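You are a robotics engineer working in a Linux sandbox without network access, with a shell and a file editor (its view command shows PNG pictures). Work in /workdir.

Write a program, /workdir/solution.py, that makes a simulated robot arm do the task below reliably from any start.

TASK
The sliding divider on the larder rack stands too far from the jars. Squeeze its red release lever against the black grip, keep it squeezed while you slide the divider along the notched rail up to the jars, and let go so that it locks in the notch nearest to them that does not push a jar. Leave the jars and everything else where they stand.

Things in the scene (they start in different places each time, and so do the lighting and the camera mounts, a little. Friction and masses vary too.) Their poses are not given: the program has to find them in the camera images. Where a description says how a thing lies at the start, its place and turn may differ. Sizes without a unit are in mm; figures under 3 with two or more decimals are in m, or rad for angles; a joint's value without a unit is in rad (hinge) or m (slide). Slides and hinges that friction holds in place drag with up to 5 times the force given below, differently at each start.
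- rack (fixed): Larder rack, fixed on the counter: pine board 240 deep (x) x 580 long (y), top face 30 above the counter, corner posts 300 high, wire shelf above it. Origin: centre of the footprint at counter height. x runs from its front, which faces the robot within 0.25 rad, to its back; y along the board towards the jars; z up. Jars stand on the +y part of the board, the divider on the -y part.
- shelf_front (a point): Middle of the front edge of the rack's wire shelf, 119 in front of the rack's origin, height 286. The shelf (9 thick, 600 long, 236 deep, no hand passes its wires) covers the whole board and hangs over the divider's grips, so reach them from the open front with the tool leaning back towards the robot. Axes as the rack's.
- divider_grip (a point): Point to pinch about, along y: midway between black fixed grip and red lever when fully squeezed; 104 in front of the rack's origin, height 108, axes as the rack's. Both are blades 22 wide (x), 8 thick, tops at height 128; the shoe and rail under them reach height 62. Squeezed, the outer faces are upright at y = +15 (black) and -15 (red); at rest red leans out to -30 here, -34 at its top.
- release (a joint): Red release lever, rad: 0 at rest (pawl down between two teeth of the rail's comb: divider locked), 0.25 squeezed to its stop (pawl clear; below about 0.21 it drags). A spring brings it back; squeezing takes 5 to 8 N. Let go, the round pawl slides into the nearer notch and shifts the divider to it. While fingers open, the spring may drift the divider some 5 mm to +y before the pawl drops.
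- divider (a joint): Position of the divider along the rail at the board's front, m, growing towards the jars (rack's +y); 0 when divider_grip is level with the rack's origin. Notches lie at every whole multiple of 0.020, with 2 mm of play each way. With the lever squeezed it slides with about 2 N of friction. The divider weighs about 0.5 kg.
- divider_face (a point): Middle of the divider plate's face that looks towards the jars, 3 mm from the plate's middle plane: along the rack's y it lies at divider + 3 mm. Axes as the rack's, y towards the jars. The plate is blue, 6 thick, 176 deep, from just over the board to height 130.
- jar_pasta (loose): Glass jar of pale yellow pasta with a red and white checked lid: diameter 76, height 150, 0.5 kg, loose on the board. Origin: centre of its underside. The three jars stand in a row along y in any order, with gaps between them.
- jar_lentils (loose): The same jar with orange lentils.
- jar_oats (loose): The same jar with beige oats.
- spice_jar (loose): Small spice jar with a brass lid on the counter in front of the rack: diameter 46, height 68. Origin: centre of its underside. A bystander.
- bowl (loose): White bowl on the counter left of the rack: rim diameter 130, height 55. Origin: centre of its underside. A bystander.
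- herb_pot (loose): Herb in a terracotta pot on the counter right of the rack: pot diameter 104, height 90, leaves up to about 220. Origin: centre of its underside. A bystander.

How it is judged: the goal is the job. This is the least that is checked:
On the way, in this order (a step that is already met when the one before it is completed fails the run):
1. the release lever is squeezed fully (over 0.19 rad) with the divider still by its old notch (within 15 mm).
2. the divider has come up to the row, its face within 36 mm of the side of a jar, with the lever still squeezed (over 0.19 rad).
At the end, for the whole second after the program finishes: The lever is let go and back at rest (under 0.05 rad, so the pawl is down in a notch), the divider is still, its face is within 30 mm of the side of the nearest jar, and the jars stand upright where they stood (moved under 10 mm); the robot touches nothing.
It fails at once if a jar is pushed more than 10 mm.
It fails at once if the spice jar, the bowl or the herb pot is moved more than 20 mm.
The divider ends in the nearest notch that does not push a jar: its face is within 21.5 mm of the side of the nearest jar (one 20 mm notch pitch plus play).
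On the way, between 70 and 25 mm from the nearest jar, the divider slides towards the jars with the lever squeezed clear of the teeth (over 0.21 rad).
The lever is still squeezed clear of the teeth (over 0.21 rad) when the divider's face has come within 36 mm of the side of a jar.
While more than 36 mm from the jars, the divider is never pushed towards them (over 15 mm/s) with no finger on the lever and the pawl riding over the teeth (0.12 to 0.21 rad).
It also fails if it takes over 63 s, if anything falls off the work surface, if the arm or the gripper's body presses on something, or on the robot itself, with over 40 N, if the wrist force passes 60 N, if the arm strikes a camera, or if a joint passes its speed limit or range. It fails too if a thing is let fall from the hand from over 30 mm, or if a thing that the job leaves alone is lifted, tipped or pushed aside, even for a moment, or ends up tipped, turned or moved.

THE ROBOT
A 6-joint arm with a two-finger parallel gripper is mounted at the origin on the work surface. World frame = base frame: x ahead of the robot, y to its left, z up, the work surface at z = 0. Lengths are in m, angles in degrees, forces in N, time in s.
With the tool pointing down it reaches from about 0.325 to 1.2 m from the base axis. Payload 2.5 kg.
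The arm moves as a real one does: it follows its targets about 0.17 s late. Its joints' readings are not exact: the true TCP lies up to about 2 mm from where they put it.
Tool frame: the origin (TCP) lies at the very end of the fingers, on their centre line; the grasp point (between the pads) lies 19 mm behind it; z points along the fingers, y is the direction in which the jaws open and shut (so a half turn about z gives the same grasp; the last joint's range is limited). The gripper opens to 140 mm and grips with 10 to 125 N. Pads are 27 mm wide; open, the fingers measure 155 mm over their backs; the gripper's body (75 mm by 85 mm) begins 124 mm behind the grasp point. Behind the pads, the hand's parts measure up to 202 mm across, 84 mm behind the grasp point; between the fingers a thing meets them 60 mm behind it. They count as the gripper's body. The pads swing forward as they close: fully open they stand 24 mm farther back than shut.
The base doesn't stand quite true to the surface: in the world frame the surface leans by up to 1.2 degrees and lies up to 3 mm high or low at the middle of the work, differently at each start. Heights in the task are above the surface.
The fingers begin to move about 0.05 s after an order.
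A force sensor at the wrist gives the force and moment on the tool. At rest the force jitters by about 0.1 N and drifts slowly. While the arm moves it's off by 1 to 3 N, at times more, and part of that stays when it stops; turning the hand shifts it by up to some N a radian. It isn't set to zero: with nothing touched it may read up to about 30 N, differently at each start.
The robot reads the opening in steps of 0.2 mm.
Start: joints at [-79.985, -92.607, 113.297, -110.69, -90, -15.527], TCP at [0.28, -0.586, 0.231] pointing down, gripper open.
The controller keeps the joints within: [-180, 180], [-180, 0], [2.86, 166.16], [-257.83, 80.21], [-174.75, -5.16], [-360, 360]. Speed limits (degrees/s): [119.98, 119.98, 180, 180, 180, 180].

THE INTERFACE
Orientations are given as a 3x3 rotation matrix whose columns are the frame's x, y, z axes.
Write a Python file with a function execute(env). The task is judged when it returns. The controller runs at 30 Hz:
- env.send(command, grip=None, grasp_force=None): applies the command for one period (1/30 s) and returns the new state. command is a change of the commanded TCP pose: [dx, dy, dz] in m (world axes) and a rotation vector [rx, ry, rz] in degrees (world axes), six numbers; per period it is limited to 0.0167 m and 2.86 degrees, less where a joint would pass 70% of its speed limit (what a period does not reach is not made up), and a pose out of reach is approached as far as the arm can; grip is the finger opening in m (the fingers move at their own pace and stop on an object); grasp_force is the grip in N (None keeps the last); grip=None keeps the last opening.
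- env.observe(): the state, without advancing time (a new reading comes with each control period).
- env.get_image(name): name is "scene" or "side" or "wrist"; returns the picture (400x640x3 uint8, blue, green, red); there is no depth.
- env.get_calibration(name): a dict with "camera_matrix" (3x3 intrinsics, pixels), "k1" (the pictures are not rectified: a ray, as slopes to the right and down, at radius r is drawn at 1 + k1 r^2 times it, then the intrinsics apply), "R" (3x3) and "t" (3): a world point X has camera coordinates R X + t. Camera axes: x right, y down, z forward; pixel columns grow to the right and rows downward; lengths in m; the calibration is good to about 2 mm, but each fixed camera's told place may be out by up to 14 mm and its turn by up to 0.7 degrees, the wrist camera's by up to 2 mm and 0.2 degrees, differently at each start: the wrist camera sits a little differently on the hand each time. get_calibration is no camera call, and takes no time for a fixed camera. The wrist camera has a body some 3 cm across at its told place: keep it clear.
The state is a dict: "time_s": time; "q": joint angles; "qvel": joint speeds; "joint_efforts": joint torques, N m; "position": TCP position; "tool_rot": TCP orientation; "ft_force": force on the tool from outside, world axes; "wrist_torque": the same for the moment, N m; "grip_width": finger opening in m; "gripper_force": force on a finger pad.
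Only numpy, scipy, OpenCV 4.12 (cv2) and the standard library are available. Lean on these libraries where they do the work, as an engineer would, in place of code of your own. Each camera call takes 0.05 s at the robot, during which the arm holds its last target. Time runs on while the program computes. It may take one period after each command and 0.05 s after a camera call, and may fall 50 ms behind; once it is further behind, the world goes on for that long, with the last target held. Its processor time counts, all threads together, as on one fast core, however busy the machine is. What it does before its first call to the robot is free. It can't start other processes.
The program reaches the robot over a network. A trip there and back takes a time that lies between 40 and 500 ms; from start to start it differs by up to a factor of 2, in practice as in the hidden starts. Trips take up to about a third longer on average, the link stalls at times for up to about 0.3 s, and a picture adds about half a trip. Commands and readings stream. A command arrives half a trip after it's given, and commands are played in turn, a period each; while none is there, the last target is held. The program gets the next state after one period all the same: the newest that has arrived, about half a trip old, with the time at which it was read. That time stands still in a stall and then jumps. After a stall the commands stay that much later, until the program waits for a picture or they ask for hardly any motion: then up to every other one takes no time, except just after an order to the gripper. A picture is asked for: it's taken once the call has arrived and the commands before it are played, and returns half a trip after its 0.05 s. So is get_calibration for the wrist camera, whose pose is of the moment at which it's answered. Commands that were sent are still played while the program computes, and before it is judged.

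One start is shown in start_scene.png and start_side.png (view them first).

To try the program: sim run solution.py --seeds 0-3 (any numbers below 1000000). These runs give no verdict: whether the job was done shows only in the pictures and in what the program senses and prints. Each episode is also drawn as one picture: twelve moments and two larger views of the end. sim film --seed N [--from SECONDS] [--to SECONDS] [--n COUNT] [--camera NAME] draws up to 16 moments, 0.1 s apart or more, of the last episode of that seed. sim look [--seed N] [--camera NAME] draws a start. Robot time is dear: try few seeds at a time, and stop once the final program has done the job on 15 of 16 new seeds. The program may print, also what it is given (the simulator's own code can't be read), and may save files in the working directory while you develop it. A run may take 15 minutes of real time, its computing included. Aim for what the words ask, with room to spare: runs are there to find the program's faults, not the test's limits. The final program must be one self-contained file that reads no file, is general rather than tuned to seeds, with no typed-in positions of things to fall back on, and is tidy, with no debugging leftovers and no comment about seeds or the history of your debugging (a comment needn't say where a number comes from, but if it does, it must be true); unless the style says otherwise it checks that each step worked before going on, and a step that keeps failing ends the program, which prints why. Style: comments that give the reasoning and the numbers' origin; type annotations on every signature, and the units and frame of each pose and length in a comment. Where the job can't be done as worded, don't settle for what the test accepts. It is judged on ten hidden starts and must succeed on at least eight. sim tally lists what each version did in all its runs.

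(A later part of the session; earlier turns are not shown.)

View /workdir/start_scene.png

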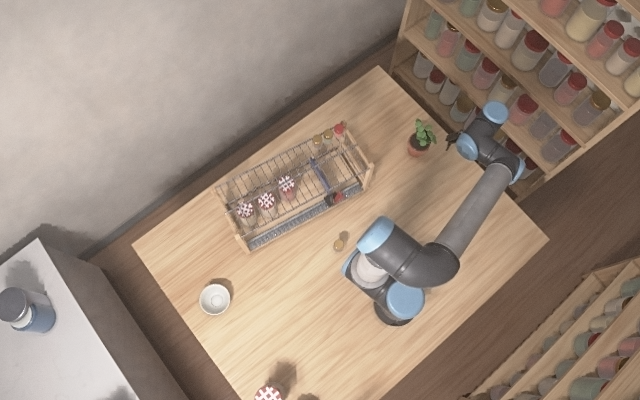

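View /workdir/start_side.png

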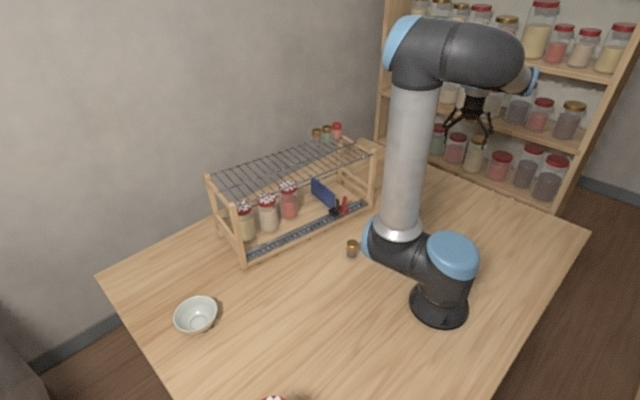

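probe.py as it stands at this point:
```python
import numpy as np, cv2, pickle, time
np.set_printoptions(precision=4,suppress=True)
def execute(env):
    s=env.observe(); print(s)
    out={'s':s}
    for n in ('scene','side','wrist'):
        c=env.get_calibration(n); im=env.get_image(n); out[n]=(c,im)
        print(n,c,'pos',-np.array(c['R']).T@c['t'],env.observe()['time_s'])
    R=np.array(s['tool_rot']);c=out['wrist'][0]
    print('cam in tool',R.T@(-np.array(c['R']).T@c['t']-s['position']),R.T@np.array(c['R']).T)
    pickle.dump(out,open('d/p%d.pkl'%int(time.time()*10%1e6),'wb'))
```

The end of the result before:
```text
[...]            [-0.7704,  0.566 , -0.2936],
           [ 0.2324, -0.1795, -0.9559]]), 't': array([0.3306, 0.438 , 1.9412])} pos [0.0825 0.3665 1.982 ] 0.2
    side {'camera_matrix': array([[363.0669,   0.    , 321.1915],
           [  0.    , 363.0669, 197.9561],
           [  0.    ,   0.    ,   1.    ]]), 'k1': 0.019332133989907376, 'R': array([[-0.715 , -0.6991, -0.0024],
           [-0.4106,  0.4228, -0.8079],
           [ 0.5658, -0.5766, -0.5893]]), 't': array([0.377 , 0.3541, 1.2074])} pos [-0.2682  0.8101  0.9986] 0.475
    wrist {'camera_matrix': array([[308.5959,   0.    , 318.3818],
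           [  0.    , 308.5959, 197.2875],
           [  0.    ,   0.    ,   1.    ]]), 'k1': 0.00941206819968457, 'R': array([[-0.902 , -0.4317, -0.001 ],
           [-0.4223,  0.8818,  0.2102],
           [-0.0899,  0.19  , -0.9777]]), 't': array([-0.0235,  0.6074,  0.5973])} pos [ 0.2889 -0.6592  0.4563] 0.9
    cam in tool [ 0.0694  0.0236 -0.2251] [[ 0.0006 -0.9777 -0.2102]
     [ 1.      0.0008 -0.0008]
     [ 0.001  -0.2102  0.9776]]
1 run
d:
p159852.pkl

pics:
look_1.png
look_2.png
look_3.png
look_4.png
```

```bash
cd /workdir; cat > t.py <<'E'
import numpy as np, cv2, pickle,glob
np.set_printoptions(precision=4,suppress=True)
o=pickle.load(open(glob.glob('d/p*.pkl')[0],'rb'))
def bp(c,uv,z):
    p=cv2.undistortPoints(np.array([[uv]],float),c['camera_matrix'],np.array([c['k1'],0,0,0]))[0,0]
    d=c['R'].T@[*p,1];C=-c['R'].T@c['t'];return C+d*(z-C[2])/d[2]
c=o['scene'][0]
for uv,z in [((344,202),.11),((287,217),.18),((253,255),.18),((351,235),.06),((440,145),.09),((210,302),.05),((262,287),.3),((362,170),.3)]: print(bp(c,uv,z))
def fk(q,d=(0.1807,0,0,0.17415,0.11985,0.11655),a=(0,-0.6127,-0.57155,0,0,0)):
    al=np.radians([90,0,0,90,-90,0]);T=np.eye(4)
    for i in range(6):
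        c,s=np.cos(q[i]),np.sin(q[i]);ca,sa=np.cos(al[i]),np.sin(al[i])
        T=T@np.array([[c,-s*ca,s*sa,a[i]*c],[s,c*ca,-c*sa,a[i]*s],[0,sa,ca,d[i]],[0,0,0,1]])
    return T
print(fk(np.radians(o['s']['q'])))
cv2.imwrite('d/a.png',np.hstack([cv2.resize(o['scene'][1][110:320,190:400],None,fx=4,fy=4,interpolation=cv2.INTER_CUBIC),cv2.resize(o['side'][1][110:320,190:400],None,fx=4,fy=4,interpolation=cv2.INTER_CUBIC)]))
E
python3 t.py
```

View /workdir/d/a.png

```text
[ 0.4699 -0.0764  0.11  ]
[0.5424 0.1666 0.18  ]
[0.4946 0.3671 0.18  ]
[ 0.3442 -0.0223  0.06  ]
[ 0.4302 -0.5995  0.09  ]
[0.466  0.6255 0.05  ]
[0.3496 0.4073 0.3   ]
[ 0.4933 -0.1689  0.3   ]
[[ 0.9023  0.4312 -0.     -0.2805]
 [ 0.4312 -0.9023  0.      0.5868]
 [-0.     -0.     -1.      0.4743]
 [ 0.      0.      0.      1.    ]]
```

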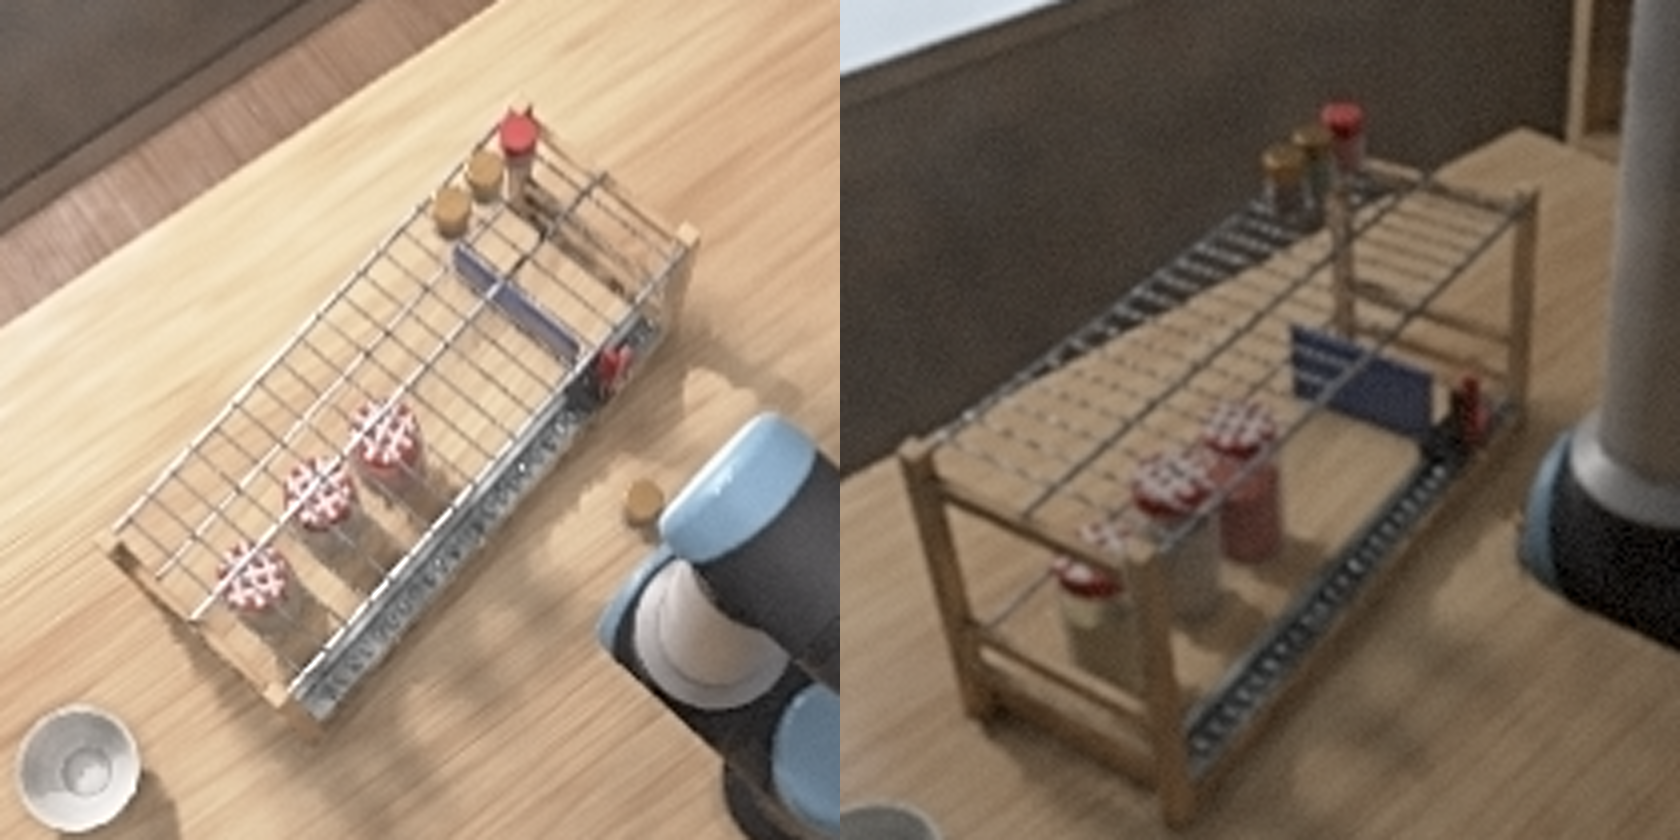

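```bash
cd /workdir; cat > kin.py <<'E'
import numpy as np
from scipy.spatial.transform import Rotation as Rot
from scipy.optimize import least_squares
np.set_printoptions(precision=3,suppress=True,linewidth=150)
D=(0.1807,0,0,0.17415,0.11985,0.11655);A=(0,-0.6127,-0.57155,0,0,0);AL=np.radians([90,0,0,90,-90,0])
def frames(q):
    T=np.diag([-1.,-1,1,1]);o=[]
    for i in range(6):
        c,s=np.cos(q[i]),np.sin(q[i]);ca,sa=np.cos(AL[i]),np.sin(AL[i])
        T=T@np.array([[c,-s*ca,s*sa,A[i]*c],[s,c*ca,-c*sa,A[i]*s],[0,sa,ca,D[i]],[0,0,0,1]]);o.append(T)
    o.append(T@np.array([[0,1,0,0],[-1,0,0,0],[0,0,1,0.2431],[0,0,0,1]]))
    return o
def fk(q): return frames(q)[-1]
def ik(p,R,q0):
    def r(q):
        T=fk(q);return np.r_[T[:3,3]-p,0.3*Rot.from_matrix(T[:3,:3]@R.T).as_rotvec()]
    s=least_squares(r,q0);return s.x,np.linalg.norm(s.fun)
def tool(yaw,lean,flip):
    R=Rot.from_euler('ZY',[yaw,-lean],degrees=True).as_matrix()@np.diag([1.,-1,-1])
    return R@np.diag([-1.,-1,1]) if flip else R
if __name__=='__main__':
    print(fk(np.radians([-79.985, -92.607, 113.297, -110.69, -90, -15.527])))
    for d in (0.42,0.445,0.5):
      for lean in (20,25,30,35,40):
        for y in (-.2,-.1,0,.1):
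            R=tool(0,lean,0);p=np.array([d,y,.108])+.019*R[:,2]
            q,e=ik(p,R,np.radians([-40,-110,150,-140,-90,-30]))
            print(d,lean,y,np.degrees(q).round(0),round(e,4))
E
python3 kin.py
```

```text
[[ 0.431 -0.902  0.     0.28 ]
 [-0.902 -0.431  0.    -0.587]
 [ 0.    -0.    -1.     0.231]
 [ 0.     0.     0.     1.   ]]
0.42 20 -0.2 [ -62. -116.  151. -134.  -72.  -61.] 0.0
0.42 20 -0.1 [ -51. -124.  154. -133.  -75.  -50.] 0.0
0.42 20 0 [ -35. -127.  156. -136.  -79.  -33.] 0.0
0.42 20 0.1 [ -15. -122.  155. -143.  -85.  -14.] 0.0
0.42 25 -0.2 [ -67. -119.  153. -135.  -67.  -65.] 0.0
0.42 25 -0.1 [ -56. -129.  157. -133.  -69.  -54.] 0.0
0.42 25 0 [ -39. -131.  159. -137.  -75.  -36.] 0.0
0.42 25 0.1 [ -16. -125.  158. -148.  -83.  -15.] 0.0
0.42 30 -0.2 [ -72. -122.  156. -134.  -62.  -69.] 0.0
0.42 30 -0.1 [ -62. -134.  160. -131.  -64.  -59.] 0.0
0.42 30 0 [ -44. -138.  162. -137.  -70.  -40.] 0.0
0.42 30 0.1 [ -19. -127.  162. -153.  -81.  -16.] 0.0
0.42 35 -0.2 [ -77. -125.  158. -132.  -56.  -74.] 0.0
0.42 35 -0.1 [ -69. -141.  162. -126.  -58.  -65.] 0.0
0.42 35 0 [ -51. -146.  165. -132.  -64.  -45.] 0.0
0.42 35 0.1 [ -21. -130.  165. -158.  -78.  -18.] 0.0
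0.42 40 -0.2 [ -83. -128.  161. -129.  -50.  -81.] 0.0
0.42 40 -0.1 [ -77. -150.  164. -115.  -51.  -74.] 0.0
0.42 40 0 [ -60. -161.  167. -119.  -56.  -53.] 0.0
0.42 40 0.1 [ -24. -133.  169. -163.  -75.  -19.] 0.0
0.445 20 -0.2 [ -58. -112.  149. -138.  -73.  -57.] 0.0
0.445 20 -0.1 [ -47. -119.  153. -138.  -75.  -46.] 0.0
0.445 20 0 [ -32. -121.  154. -141.  -80.  -30.] 0.0
0.445 20 0.1 [ -14. -117.  153. -146.  -85.  -13.] 0.0
0.445 25 -0.2 [ -62. -115.  152. -139.  -68.  -60.] 0.0
0.445 25 -0.1 [ -52. -122.  156. -140.  -71.  -49.] 0.0
0.445 25 0 [ -35. -124.  157. -144.  -76.  -33.] 0.0
0.445 25 0.1 [ -15. -119.  157. -152.  -84.  -14.] 0.0
0.445 30 -0.2 [ -67. -117.  155. -141.  -63.  -64.] 0.0
0.445 30 -0.1 [ -57. -126.  159. -141.  -65.  -53.] 0.0
0.445 30 0 [ -39. -128.  161. -147.  -72.  -35.] 0.0
0.445 30 0.1 [ -17. -121.  160. -158.  -82.  -14.] 0.0
0.445 35 -0.2 [ -72. -119.  157. -141.  -57.  -68.] 0.0
0.445 35 -0.1 [ -62. -130.  162. -139.  -60.  -57.] 0.0
0.445 35 0 [ -44. -133.  164. -148.  -66.  -39.] 0.0
0.445 35 0.1 [ -19. -121.  163. -166.  -79.  -15.] 0.0
0.445 40 -0.2 [ -77. -121.  160. -140.  -51.  -73.] 0.0
0.445 40 -0.1 [ -69. -136.  164. -135.  -53.  -63.] 0.0
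0.445 40 0 [ -50. -140.  167. -145.  -60.  -43.] 0.0
0.445 40 0.1 [ -21. -121.  167. -174.  -77.  -16.] 0.0
0.5 20 -0.2 [ -51. -105.  145. -143.  -75.  -50.] 0.0
0.5 20 -0.1 [ -41. -109.  149. -145.  -77.  -39.] 0.0
0.5 20 0 [ -27. -110.  150. -148.  -81.  -26.] 0.0
0.5 20 0.1 [ -11. -108.  149. -151.  -86.  -11.] 0.0
0.5 25 -0.2 [ -55. -106.  148. -147.  -70.  -52.] 0.0
0.5 25 -0.1 [ -44. -111.  152. -150.  -73.  -41.] 0.0
0.5 25 0 [ -29. -112.  153. -153.  -78.  -27.] 0.0
0.5 25 0.1 [ -12. -109.  152. -158.  -85.  -11.] 0.0
0.5 30 -0.2 [ -58. -107.  151. -151.  -65.  -54.] 0.0
0.5 30 -0.1 [ -47. -113.  155. -154.  -68.  -43.] 0.0
0.5 30 0 [ -32. -113.  157. -160.  -75.  -28.] 0.0
0.5 30 0.1 [ -13. -109.  156. -166.  -83.  -12.] 0.0
0.5 35 -0.2 [ -62. -108.  154. -155.  -60.  -57.] 0.0
0.5 35 -0.1 [ -51. -114.  159. -159.  -63.  -45.] 0.0
0.5 35 0 [ -35. -114.  160. -166.  -71.  -30.] 0.0
0.5 35 0.1 [ -15. -108.  159. -175.  -82.  -12.] 0.0
0.5 40 -0.2 [ -66. -108.  157. -158.  -54.  -60.] 0.0
0.5 40 -0.1 [ -55. -114.  162. -163.  -58.  -48.] 0.0
0.5 40 0 [ -38. -114.  164. -174.  -67.  -31.] 0.0
0.5 40 0.1 [ -16. -106.  162. -185.  -80.  -12.] 0.0
```

```bash
cd /workdir; cat > mv.txt <<'E'
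import cv2,pickle,time
class Arm:
    def __init__(s,env):
        s.env=env;st=env.observe();s.p=np.array(st['position']);s.R=np.array(st['tool_rot']);s.q=np.radians(st['q'])
    def step(s,p,R,**k):
        st=s.env.send(np.r_[p-s.p,Rot.from_matrix(R@s.R.T).as_rotvec(degrees=True)],**k);s.p,s.R=p,R;return st
    def joint(s,q,T):
        n=int(T*30);q0=s.q
        for i in range(1,n+1):
            u=i/n;u=u**3*(10-15*u+6*u*u);M=fk(q0+(q-q0)*u);s.step(M[:3,3],M[:3,:3])
        s.q=q
    def go(s,p,R,T,q0=None):
        q,e=ik(np.array(p),R,s.q if q0 is None else np.radians(q0));print(np.degrees(q),e);s.joint(q,T)
    def wait(s,n,**k):
        for i in range(n): st=s.step(s.p,s.R,**k)
        return st
def shot(env,n):
    im=env.get_image(n);return env.get_calibration(n),im,env.observe()
E
(sed '/__main__/,$d' kin.py; cat mv.txt; cat <<'E'
def execute(env):
    a=Arm(env);out=[shot(env,'scene'),shot(env,'side')]
    a.go(a.p+[-.02,.03,.2],a.R,1.5)
    yaw=14;Y=Rot.from_euler('z',yaw,degrees=True).as_matrix()
    first=[-40,-110,150,-140,-90,145]
    for (x,y,z,l,T) in [(.37,-.03,.36,30,4),(.41,-.03,.2,28,2),(.41,-.12,.2,28,1.5),(.41,-.21,.19,28,1.5),(.43,-.195,.14,28,1.5)]:
        a.go(Y@[x,y,z],tool(yaw,l,1),T,first);first=None
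        st=a.wait(12);print(st['position']-a.p,st['time_s']);out.append(shot(env,'wrist'))
    a.wait(40,grip=.03);out.append(shot(env,'wrist'));out.append(shot(env,'side'))
    pickle.dump(out,open('d/s1.pkl','wb'))
E
) > probe.py; sed -i 's/(.43,-.195,.14,28,1.5)/(.41,-.195,.165,28,1.5)/' probe.py; sim run probe.py --seeds 1; python3 -c "
import pickle,cv2,numpy as np
o=pickle.load(open('d/s1.pkl','rb'));ims=[cv2.rotate(x[1],cv2.ROTATE_180) for x in o[2:8]]
cv2.imwrite('d/a.png',cv2.resize(np.vstack([np.hstack(ims[i:i+2]) for i in (0,2,4)]),None,fx=1.5,fy=1.5,interpolation=cv2.INTER_CUBIC))"
```

View /workdir/d/a.png

```text
seed 1: stopped at 5.33 s: the arm or the gripper's body pressed on something with over 40 N (arm upper on rack_c2) (5.33 s)
  peaks (forces smoothed over 0.04 s; joint_speed as a share of its limit): {'wrist_N': 3.1, 'joint_speed': 0.27}
  printed:
    [-81.402 -99.604  98.998 -89.395 -90.    -16.944] 2.0678744635161e-12
    [-110.202 -168.371  123.355  -27.005  -65.573   51.876] 1.402693704293407e-14
seed 1 drawn, picture: /workdir/pics/film_2_1.png
1 run
Traceback (most recent call last):
  File "<string>", line 3, in <module>
    o=pickle.load(open('d/s1.pkl','rb'));ims=[cv2.rotate(x[1],cv2.ROTATE_180) for x in o[2:8]]
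                  ~~~~^^^^^^^^^^^^^^^^^
FileNotFoundError: [Errno 2] No such file or directory: 'd/s1.pkl'
```

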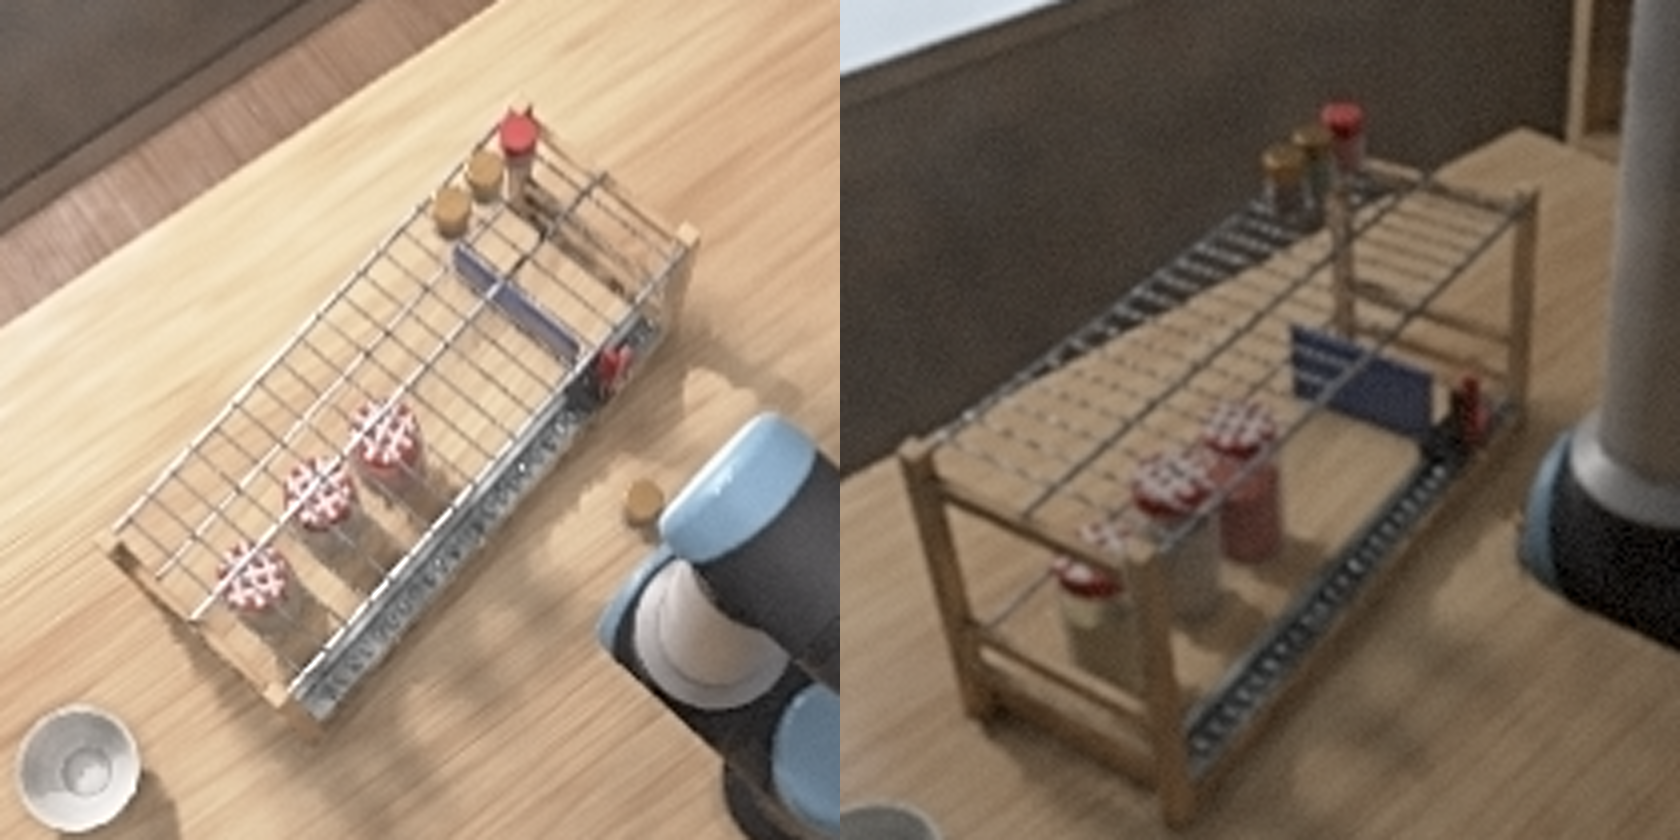

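```bash
cd /workdir; python3 - <<'E'
s=open('kin.py').read()
a=s.index('def ik(');b=s.index('def tool')
s=s[:a]+'''def ik(p,R,q0):
    w=p-(0.2431+D[5])*R[:,2];r=np.hypot(w[0],w[1]);assert r>.22,r
    q1=np.arctan2(w[1],w[0])-np.arcsin(D[3]/r)
    u=np.array([np.cos(q1),np.sin(q1),0]);n=np.array([-u[1],u[0],0])
    q5=-np.arccos(n@R[:,2])
    a5=np.cross(n,R[:,2]);a5/=np.linalg.norm(a5);a5=-a5 if False else a5
    a5=-a5
    w1=w-D[4]*a5*S
    x,z=w1@u,w1[2]-D[0];l1,l2=-A[1],-A[2]
    q3=np.arccos((x*x+z*z-l1*l1-l2*l2)/(2*l1*l2))
    q2=-np.arctan2(z,x)-np.arctan2(l2*np.sin(q3),l1+l2*np.cos(q3))
    q4=np.arctan2(-S*a5[2],S*a5@u)-np.pi/2-q2-q3
    q=np.array([q1,q2,q3,q4,q5,0]);M=fk(q)[:3,:3].T@R;q[5]=np.arctan2(M[1,0],M[0,0])
    q[5]+=2*np.pi*np.round((q0[5]-q[5])/2/np.pi)
    return q,np.abs(fk(q)[:3,3]-p).max()+np.abs(fk(q)[:3,:3]-R).max()
S=-1
'''+s[b:s.index("if __name__")]+'''if __name__=='__main__':
    yaw=14;Y=Rot.from_euler('z',yaw,degrees=True).as_matrix()
    for (x,y,z,l) in [(.41,-.03,.36,15),(.41,-.03,.25,25),(.42,-.03,.18,25),(.42,-.12,.18,25),(.42,-.195,.18,25),(.425,-.195,.15,25)]:
        q,e=ik(Y@[x,y,z],tool(yaw,l,1),np.radians([0,0,0,0,0,145]));print(np.degrees(q),e)
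'''
open('kin.py','w').write(s)
E
python3 kin.py
```

```text
[ -24.574 -107.757  110.991   74.935  -80.713   36.138] 2.626642099427863
[ -34.736 -114.031  127.086   59.849  -71.478   39.504] 2.528828750915319
[ -32.61  -110.047  132.01    50.275  -72.115   37.879] 2.530219476807479
[ -46.495 -105.78   130.336   52.51   -68.419   49.437] 2.53669403003279
[ -53.737 -100.413  127.079   53.315  -66.976   56.944] 2.554705814440142
[-52.808 -98.279 128.701  49.172 -67.141  55.899] 2.5519451942333378
```

```bash
cd /workdir; sed -i 's/^S=-1/S=1/' kin.py; python3 kin.py
```

```text
[ -24.574 -133.231  127.637  -96.238  -80.713  142.391] 4.163336342344337e-16
[ -34.736 -143.635  143.962 -107.422  -71.478  134.072] 3.191891195797325e-16
[ -32.61  -140.125  150.621 -118.258  -72.115  136.207] 3.885780586188048e-16
[ -46.495 -135.448  148.741 -116.227  -68.419  121.98 ] 8.049116928532385e-16
[ -53.737 -128.288  146.276 -118.007  -66.976  114.308] 1.6653345369377348e-16
[ -52.808 -125.606  148.739 -123.539  -67.141  115.301] 2.7755575615628914e-16
```

```bash
cd /workdir; (sed '/__main__/,$d' kin.py; cat mv.txt; cat <<'E'
def execute(env):
    a=Arm(env);out=[shot(env,'scene'),shot(env,'side')]
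    a.go(a.p+[-.02,.03,.2],a.R,1.5)
    yaw=14;Y=Rot.from_euler('z',yaw,degrees=True).as_matrix()
    first=[-40,-110,150,-140,-90,145]
    for (x,y,z,l,T) in [(.39,-.03,.36,12,4),(.41,-.03,.25,25,2),(.42,-.03,.16,27,1.2),(.42,-.12,.17,27,1.2),(.415,-.195,.165,27,1.2)]:
        a.go(Y@[x,y,z],tool(yaw,l,1),T,first);first=None
        st=a.wait(12);print(st['position']-a.p,st['time_s']);out.append(shot(env,'wrist'))
    a.wait(40,grip=.03);out.append(shot(env,'wrist'));out.append(shot(env,'side'))
    pickle.dump(out,open('d/s1.pkl','wb'))
E
) > probe.py; sim run probe.py --seeds 1; python3 -c "
import pickle,cv2,numpy as np
o=pickle.load(open('d/s1.pkl','rb'));ims=[cv2.rotate(x[1],cv2.ROTATE_180) for x in o[2:8]]
cv2.imwrite('d/a.png',cv2.resize(np.vstack([np.hstack(ims[i:i+2]) for i in (0,2,4)]),None,fx=1.5,fy=1.5,interpolation=cv2.INTER_CUBIC))"
```

View /workdir/d/a.png

```text
seed 1: ran (19.14 s)
  peaks (forces smoothed over 0.04 s; joint_speed as a share of its limit): {'wrist_N': 0.82, 'joint_speed': 0.41}
  printed:
    [-81.402 -99.604  98.998 -89.395 -90.    -16.944] 2.220446049250313e-16
    [ -24.802 -133.457  126.75   -92.699  -82.514  141.815] 3.3306690738754696e-16
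    [ 0. -0.  0.] 6.375
    [ -34.736 -143.635  143.962 -107.422  -71.478  134.072] 3.191891195797325e-16
    [-0. -0.  0.] 9.2083
    [ -35.024 -141.925  153.643 -120.193  -69.955  134.269] 2.914335439641036e-16
    [-0. -0.  0.] 11.2417
    [ -48.971 -137.083  150.693 -116.648  -66.146  119.794] 4.996003610813204e-16
    [-0.  0.  0.] 13.275
    [ -56.92  -129.801  148.757 -118.412  -64.593  111.216] 2.7755575615628914e-16
    [-0.  0.  0.] 15.3
seed 1 drawn, picture: /workdir/pics/film_3_1.png
1 run
```

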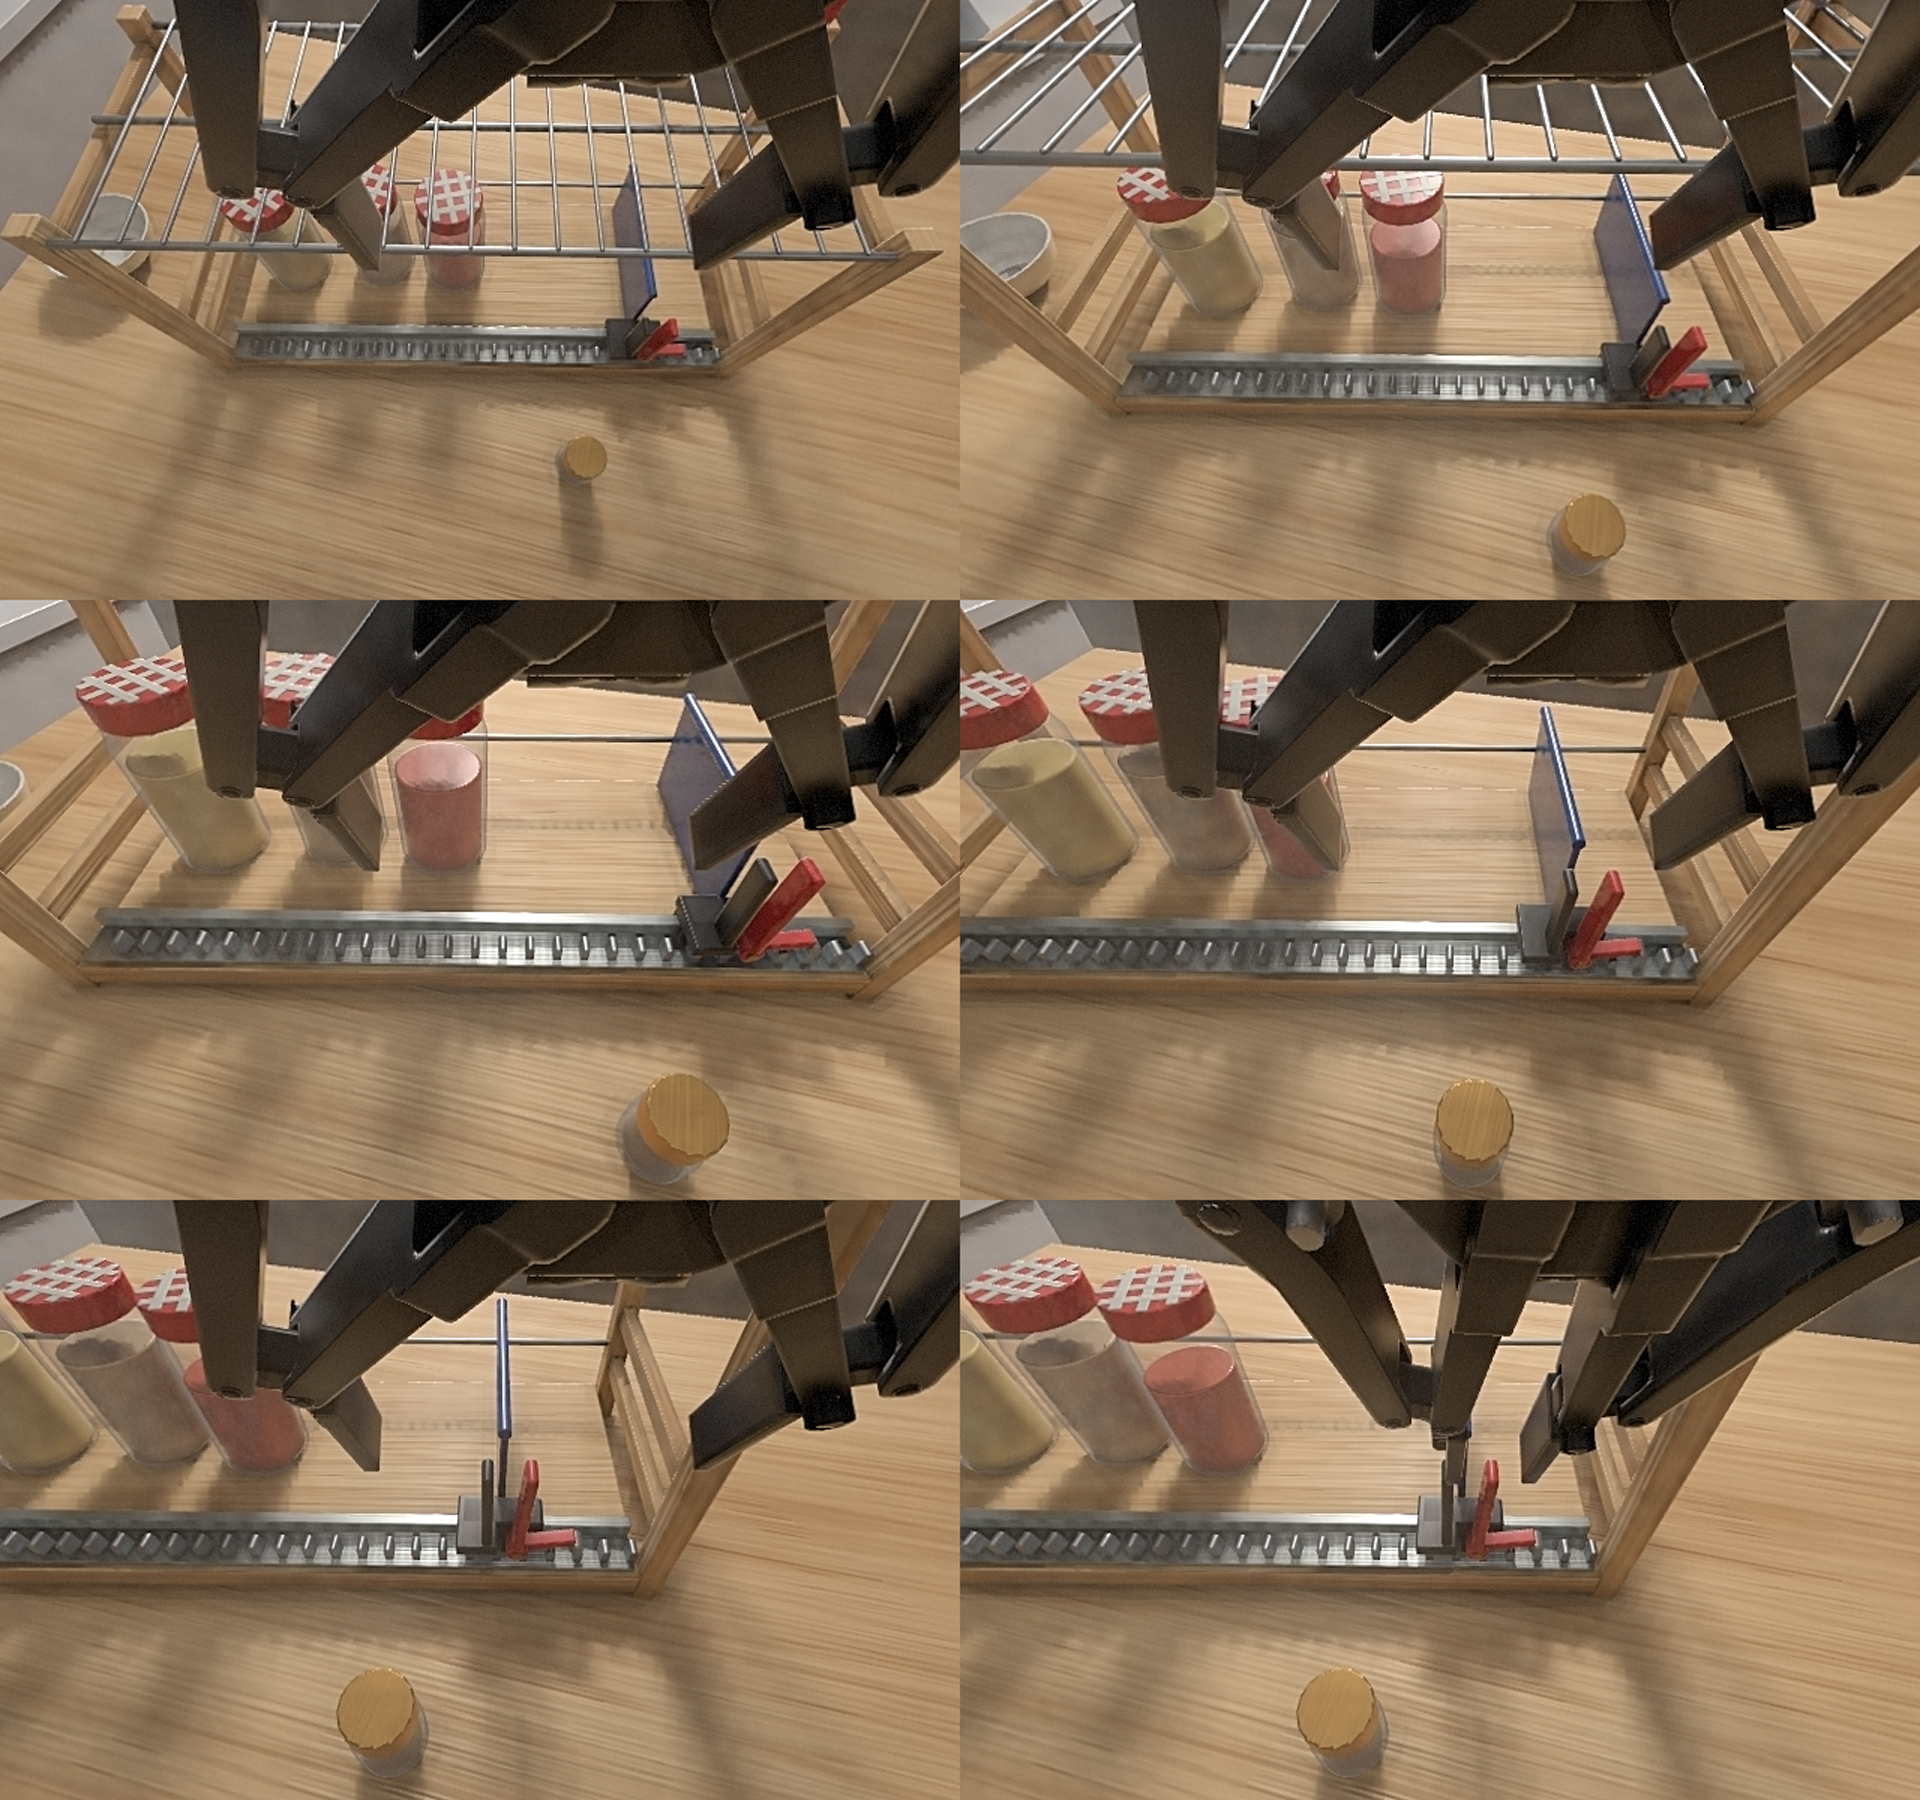

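```bash
cd /workdir; python3 -c "
import pickle,cv2,numpy as np
o=pickle.load(open('d/s1.pkl','rb'));ims=[cv2.rotate(x[1],cv2.ROTATE_180) for x in o[2:8]]
z=lambda i,x,y:cv2.resize(ims[i][y:y+130,x:x+160],None,fx=6,fy=6,interpolation=cv2.INTER_CUBIC)
cv2.imwrite('d/a.png',np.vstack([np.hstack([z(4,260,145),z(2,420,145)]),np.hstack([z(1,220,95),z(1,400,150)])]))
R=[]
for i in (1,4):
  f=cv2.GaussianBlur(ims[i].astype(np.float32),(0,0),.7)+8;b,g,r=np.log(f).transpose(2,0,1)
  R.append(np.hstack([128+(r-g-.3)*150,128+(b-g+.2)*250,128+(b-r+.3)*200]))
cv2.imwrite('d/b.png',np.vstack(R).clip(0,255))"
```

View /workdir/d/a.png

View /workdir/d/b.png

```text
[ WARN:0@0.502] global loadsave.cpp:1063 imwrite_ Unsupported depth image for selected encoder is fallbacked to CV_8U.
```

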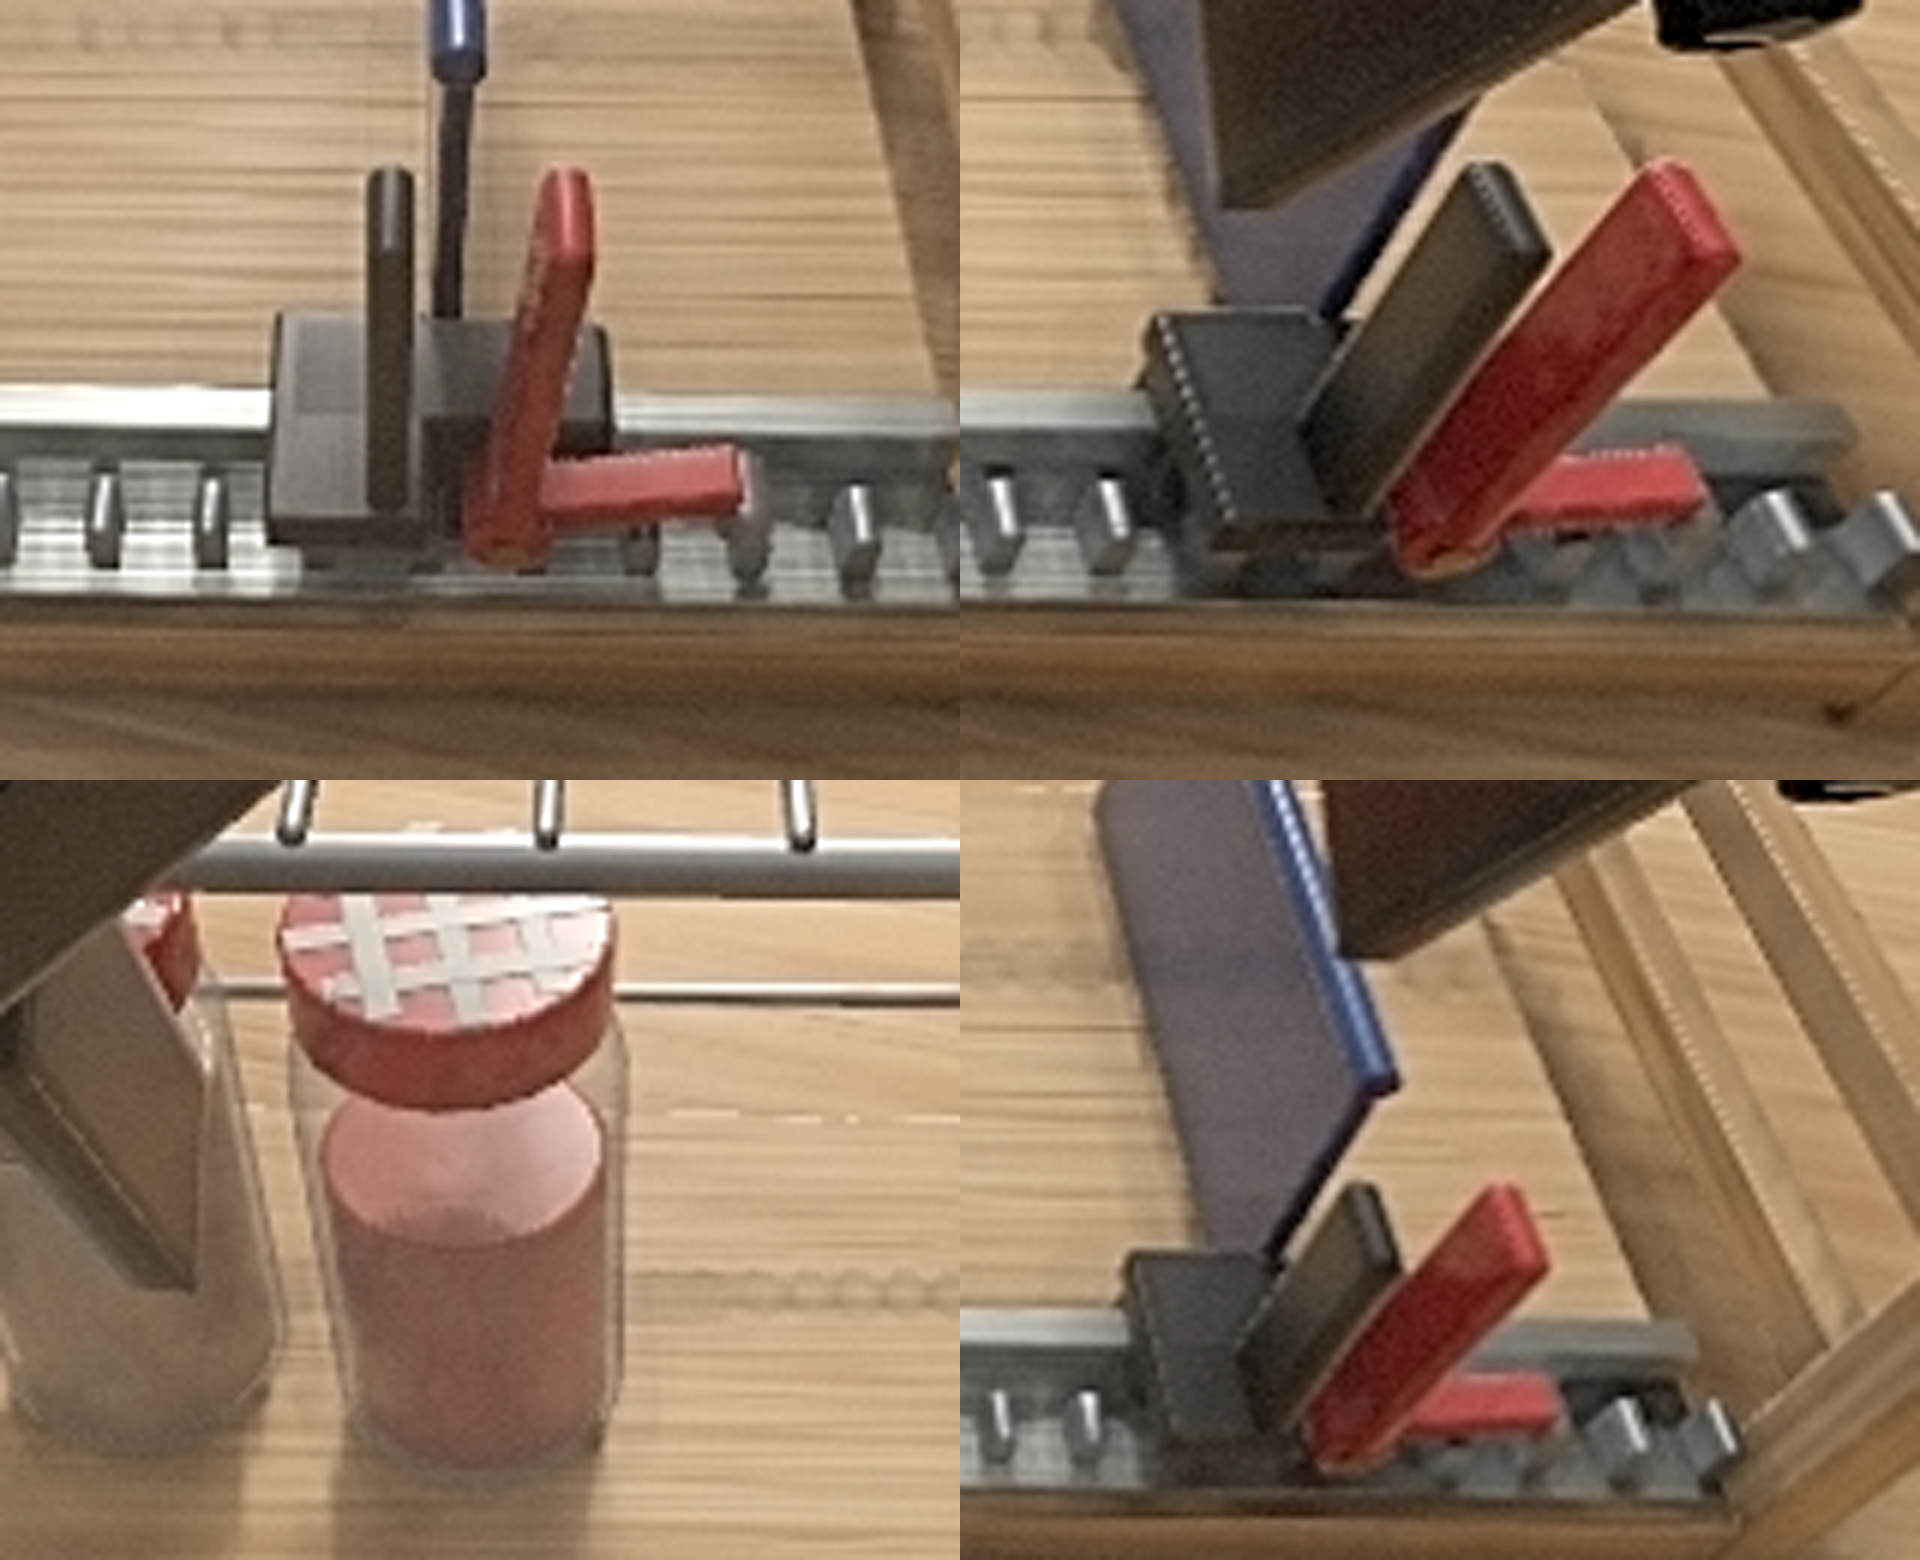

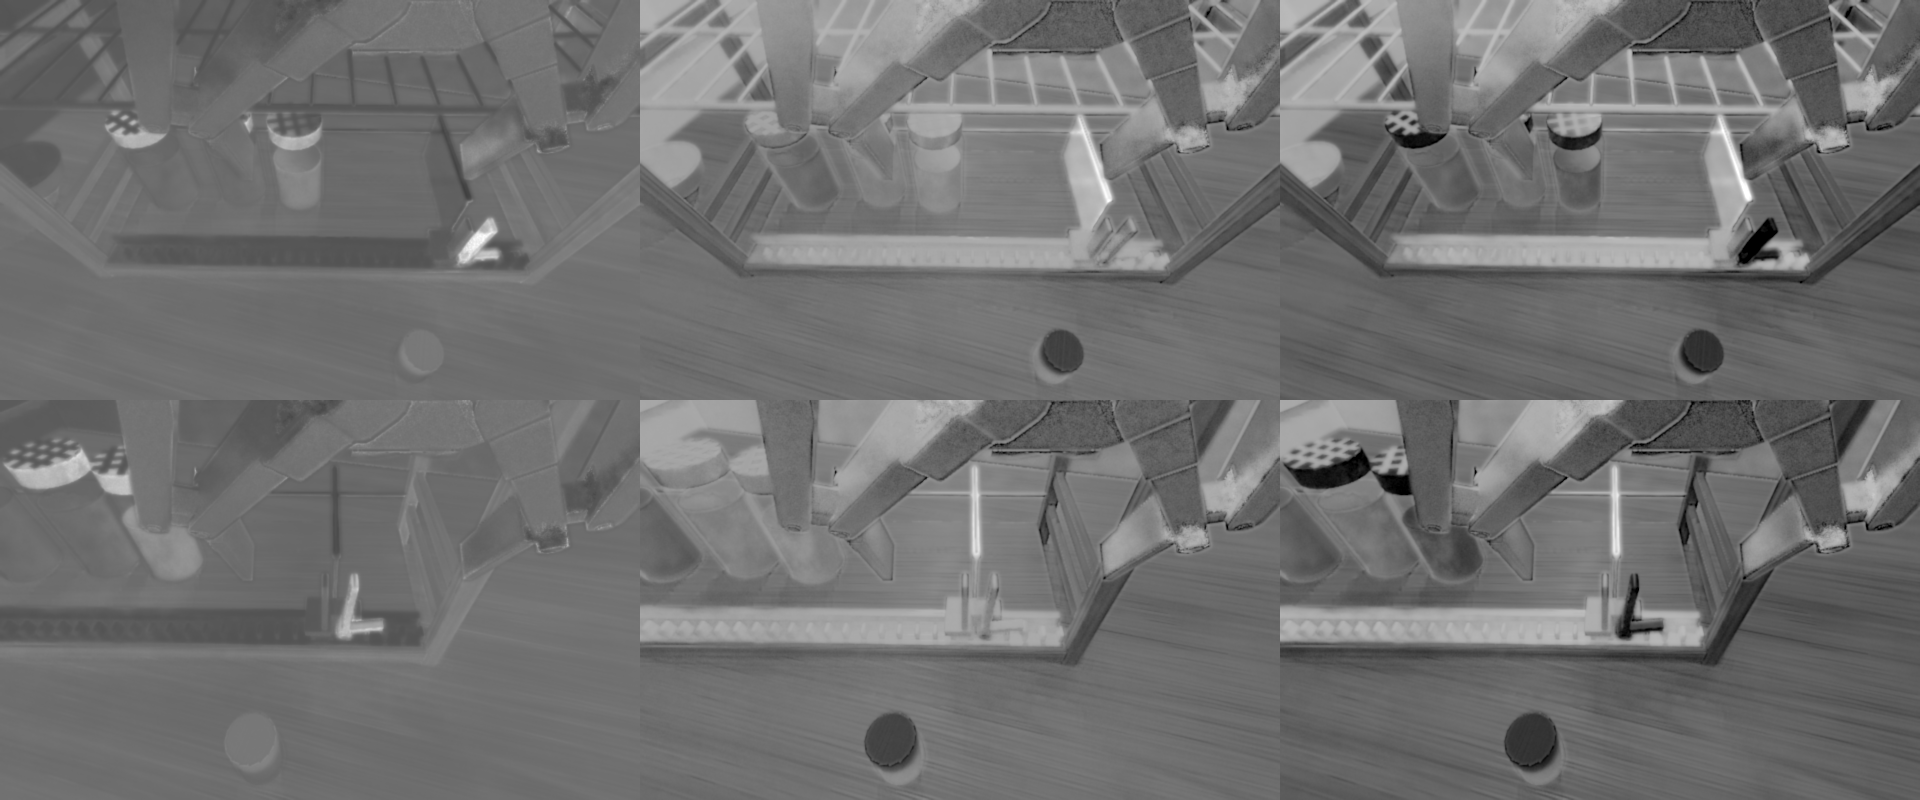

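```bash
cd /workdir; mkdir -p d/f; cat > probe2.py <<'E'
import pickle,time
def execute(env):
    pickle.dump([(env.get_calibration(n),env.get_image(n)) for n in ('scene','side')],open('d/f/%d.pkl'%(time.time()*1000),'wb'))
E
sim run probe2.py --seeds 0-15 | tail -2; python3 -c "
import pickle,cv2,numpy as np,glob
O=[pickle.load(open(f,'rb')) for f in sorted(glob.glob('d/f/*'))];print(len(O))
T=[np.hstack([o[0][1][90:310,190:430],o[1][1][90:310,180:420]]) for o in O]
cv2.imwrite('d/a.png',np.vstack([np.hstack(T[i:i+4]) for i in range(0,16,4)]))"
```

View /workdir/d/a.png

```text
  peaks (forces smoothed over 0.04 s; joint_speed as a share of its limit): {'wrist_N': 0.04, 'joint_speed': 0.0}
16 run
16
```

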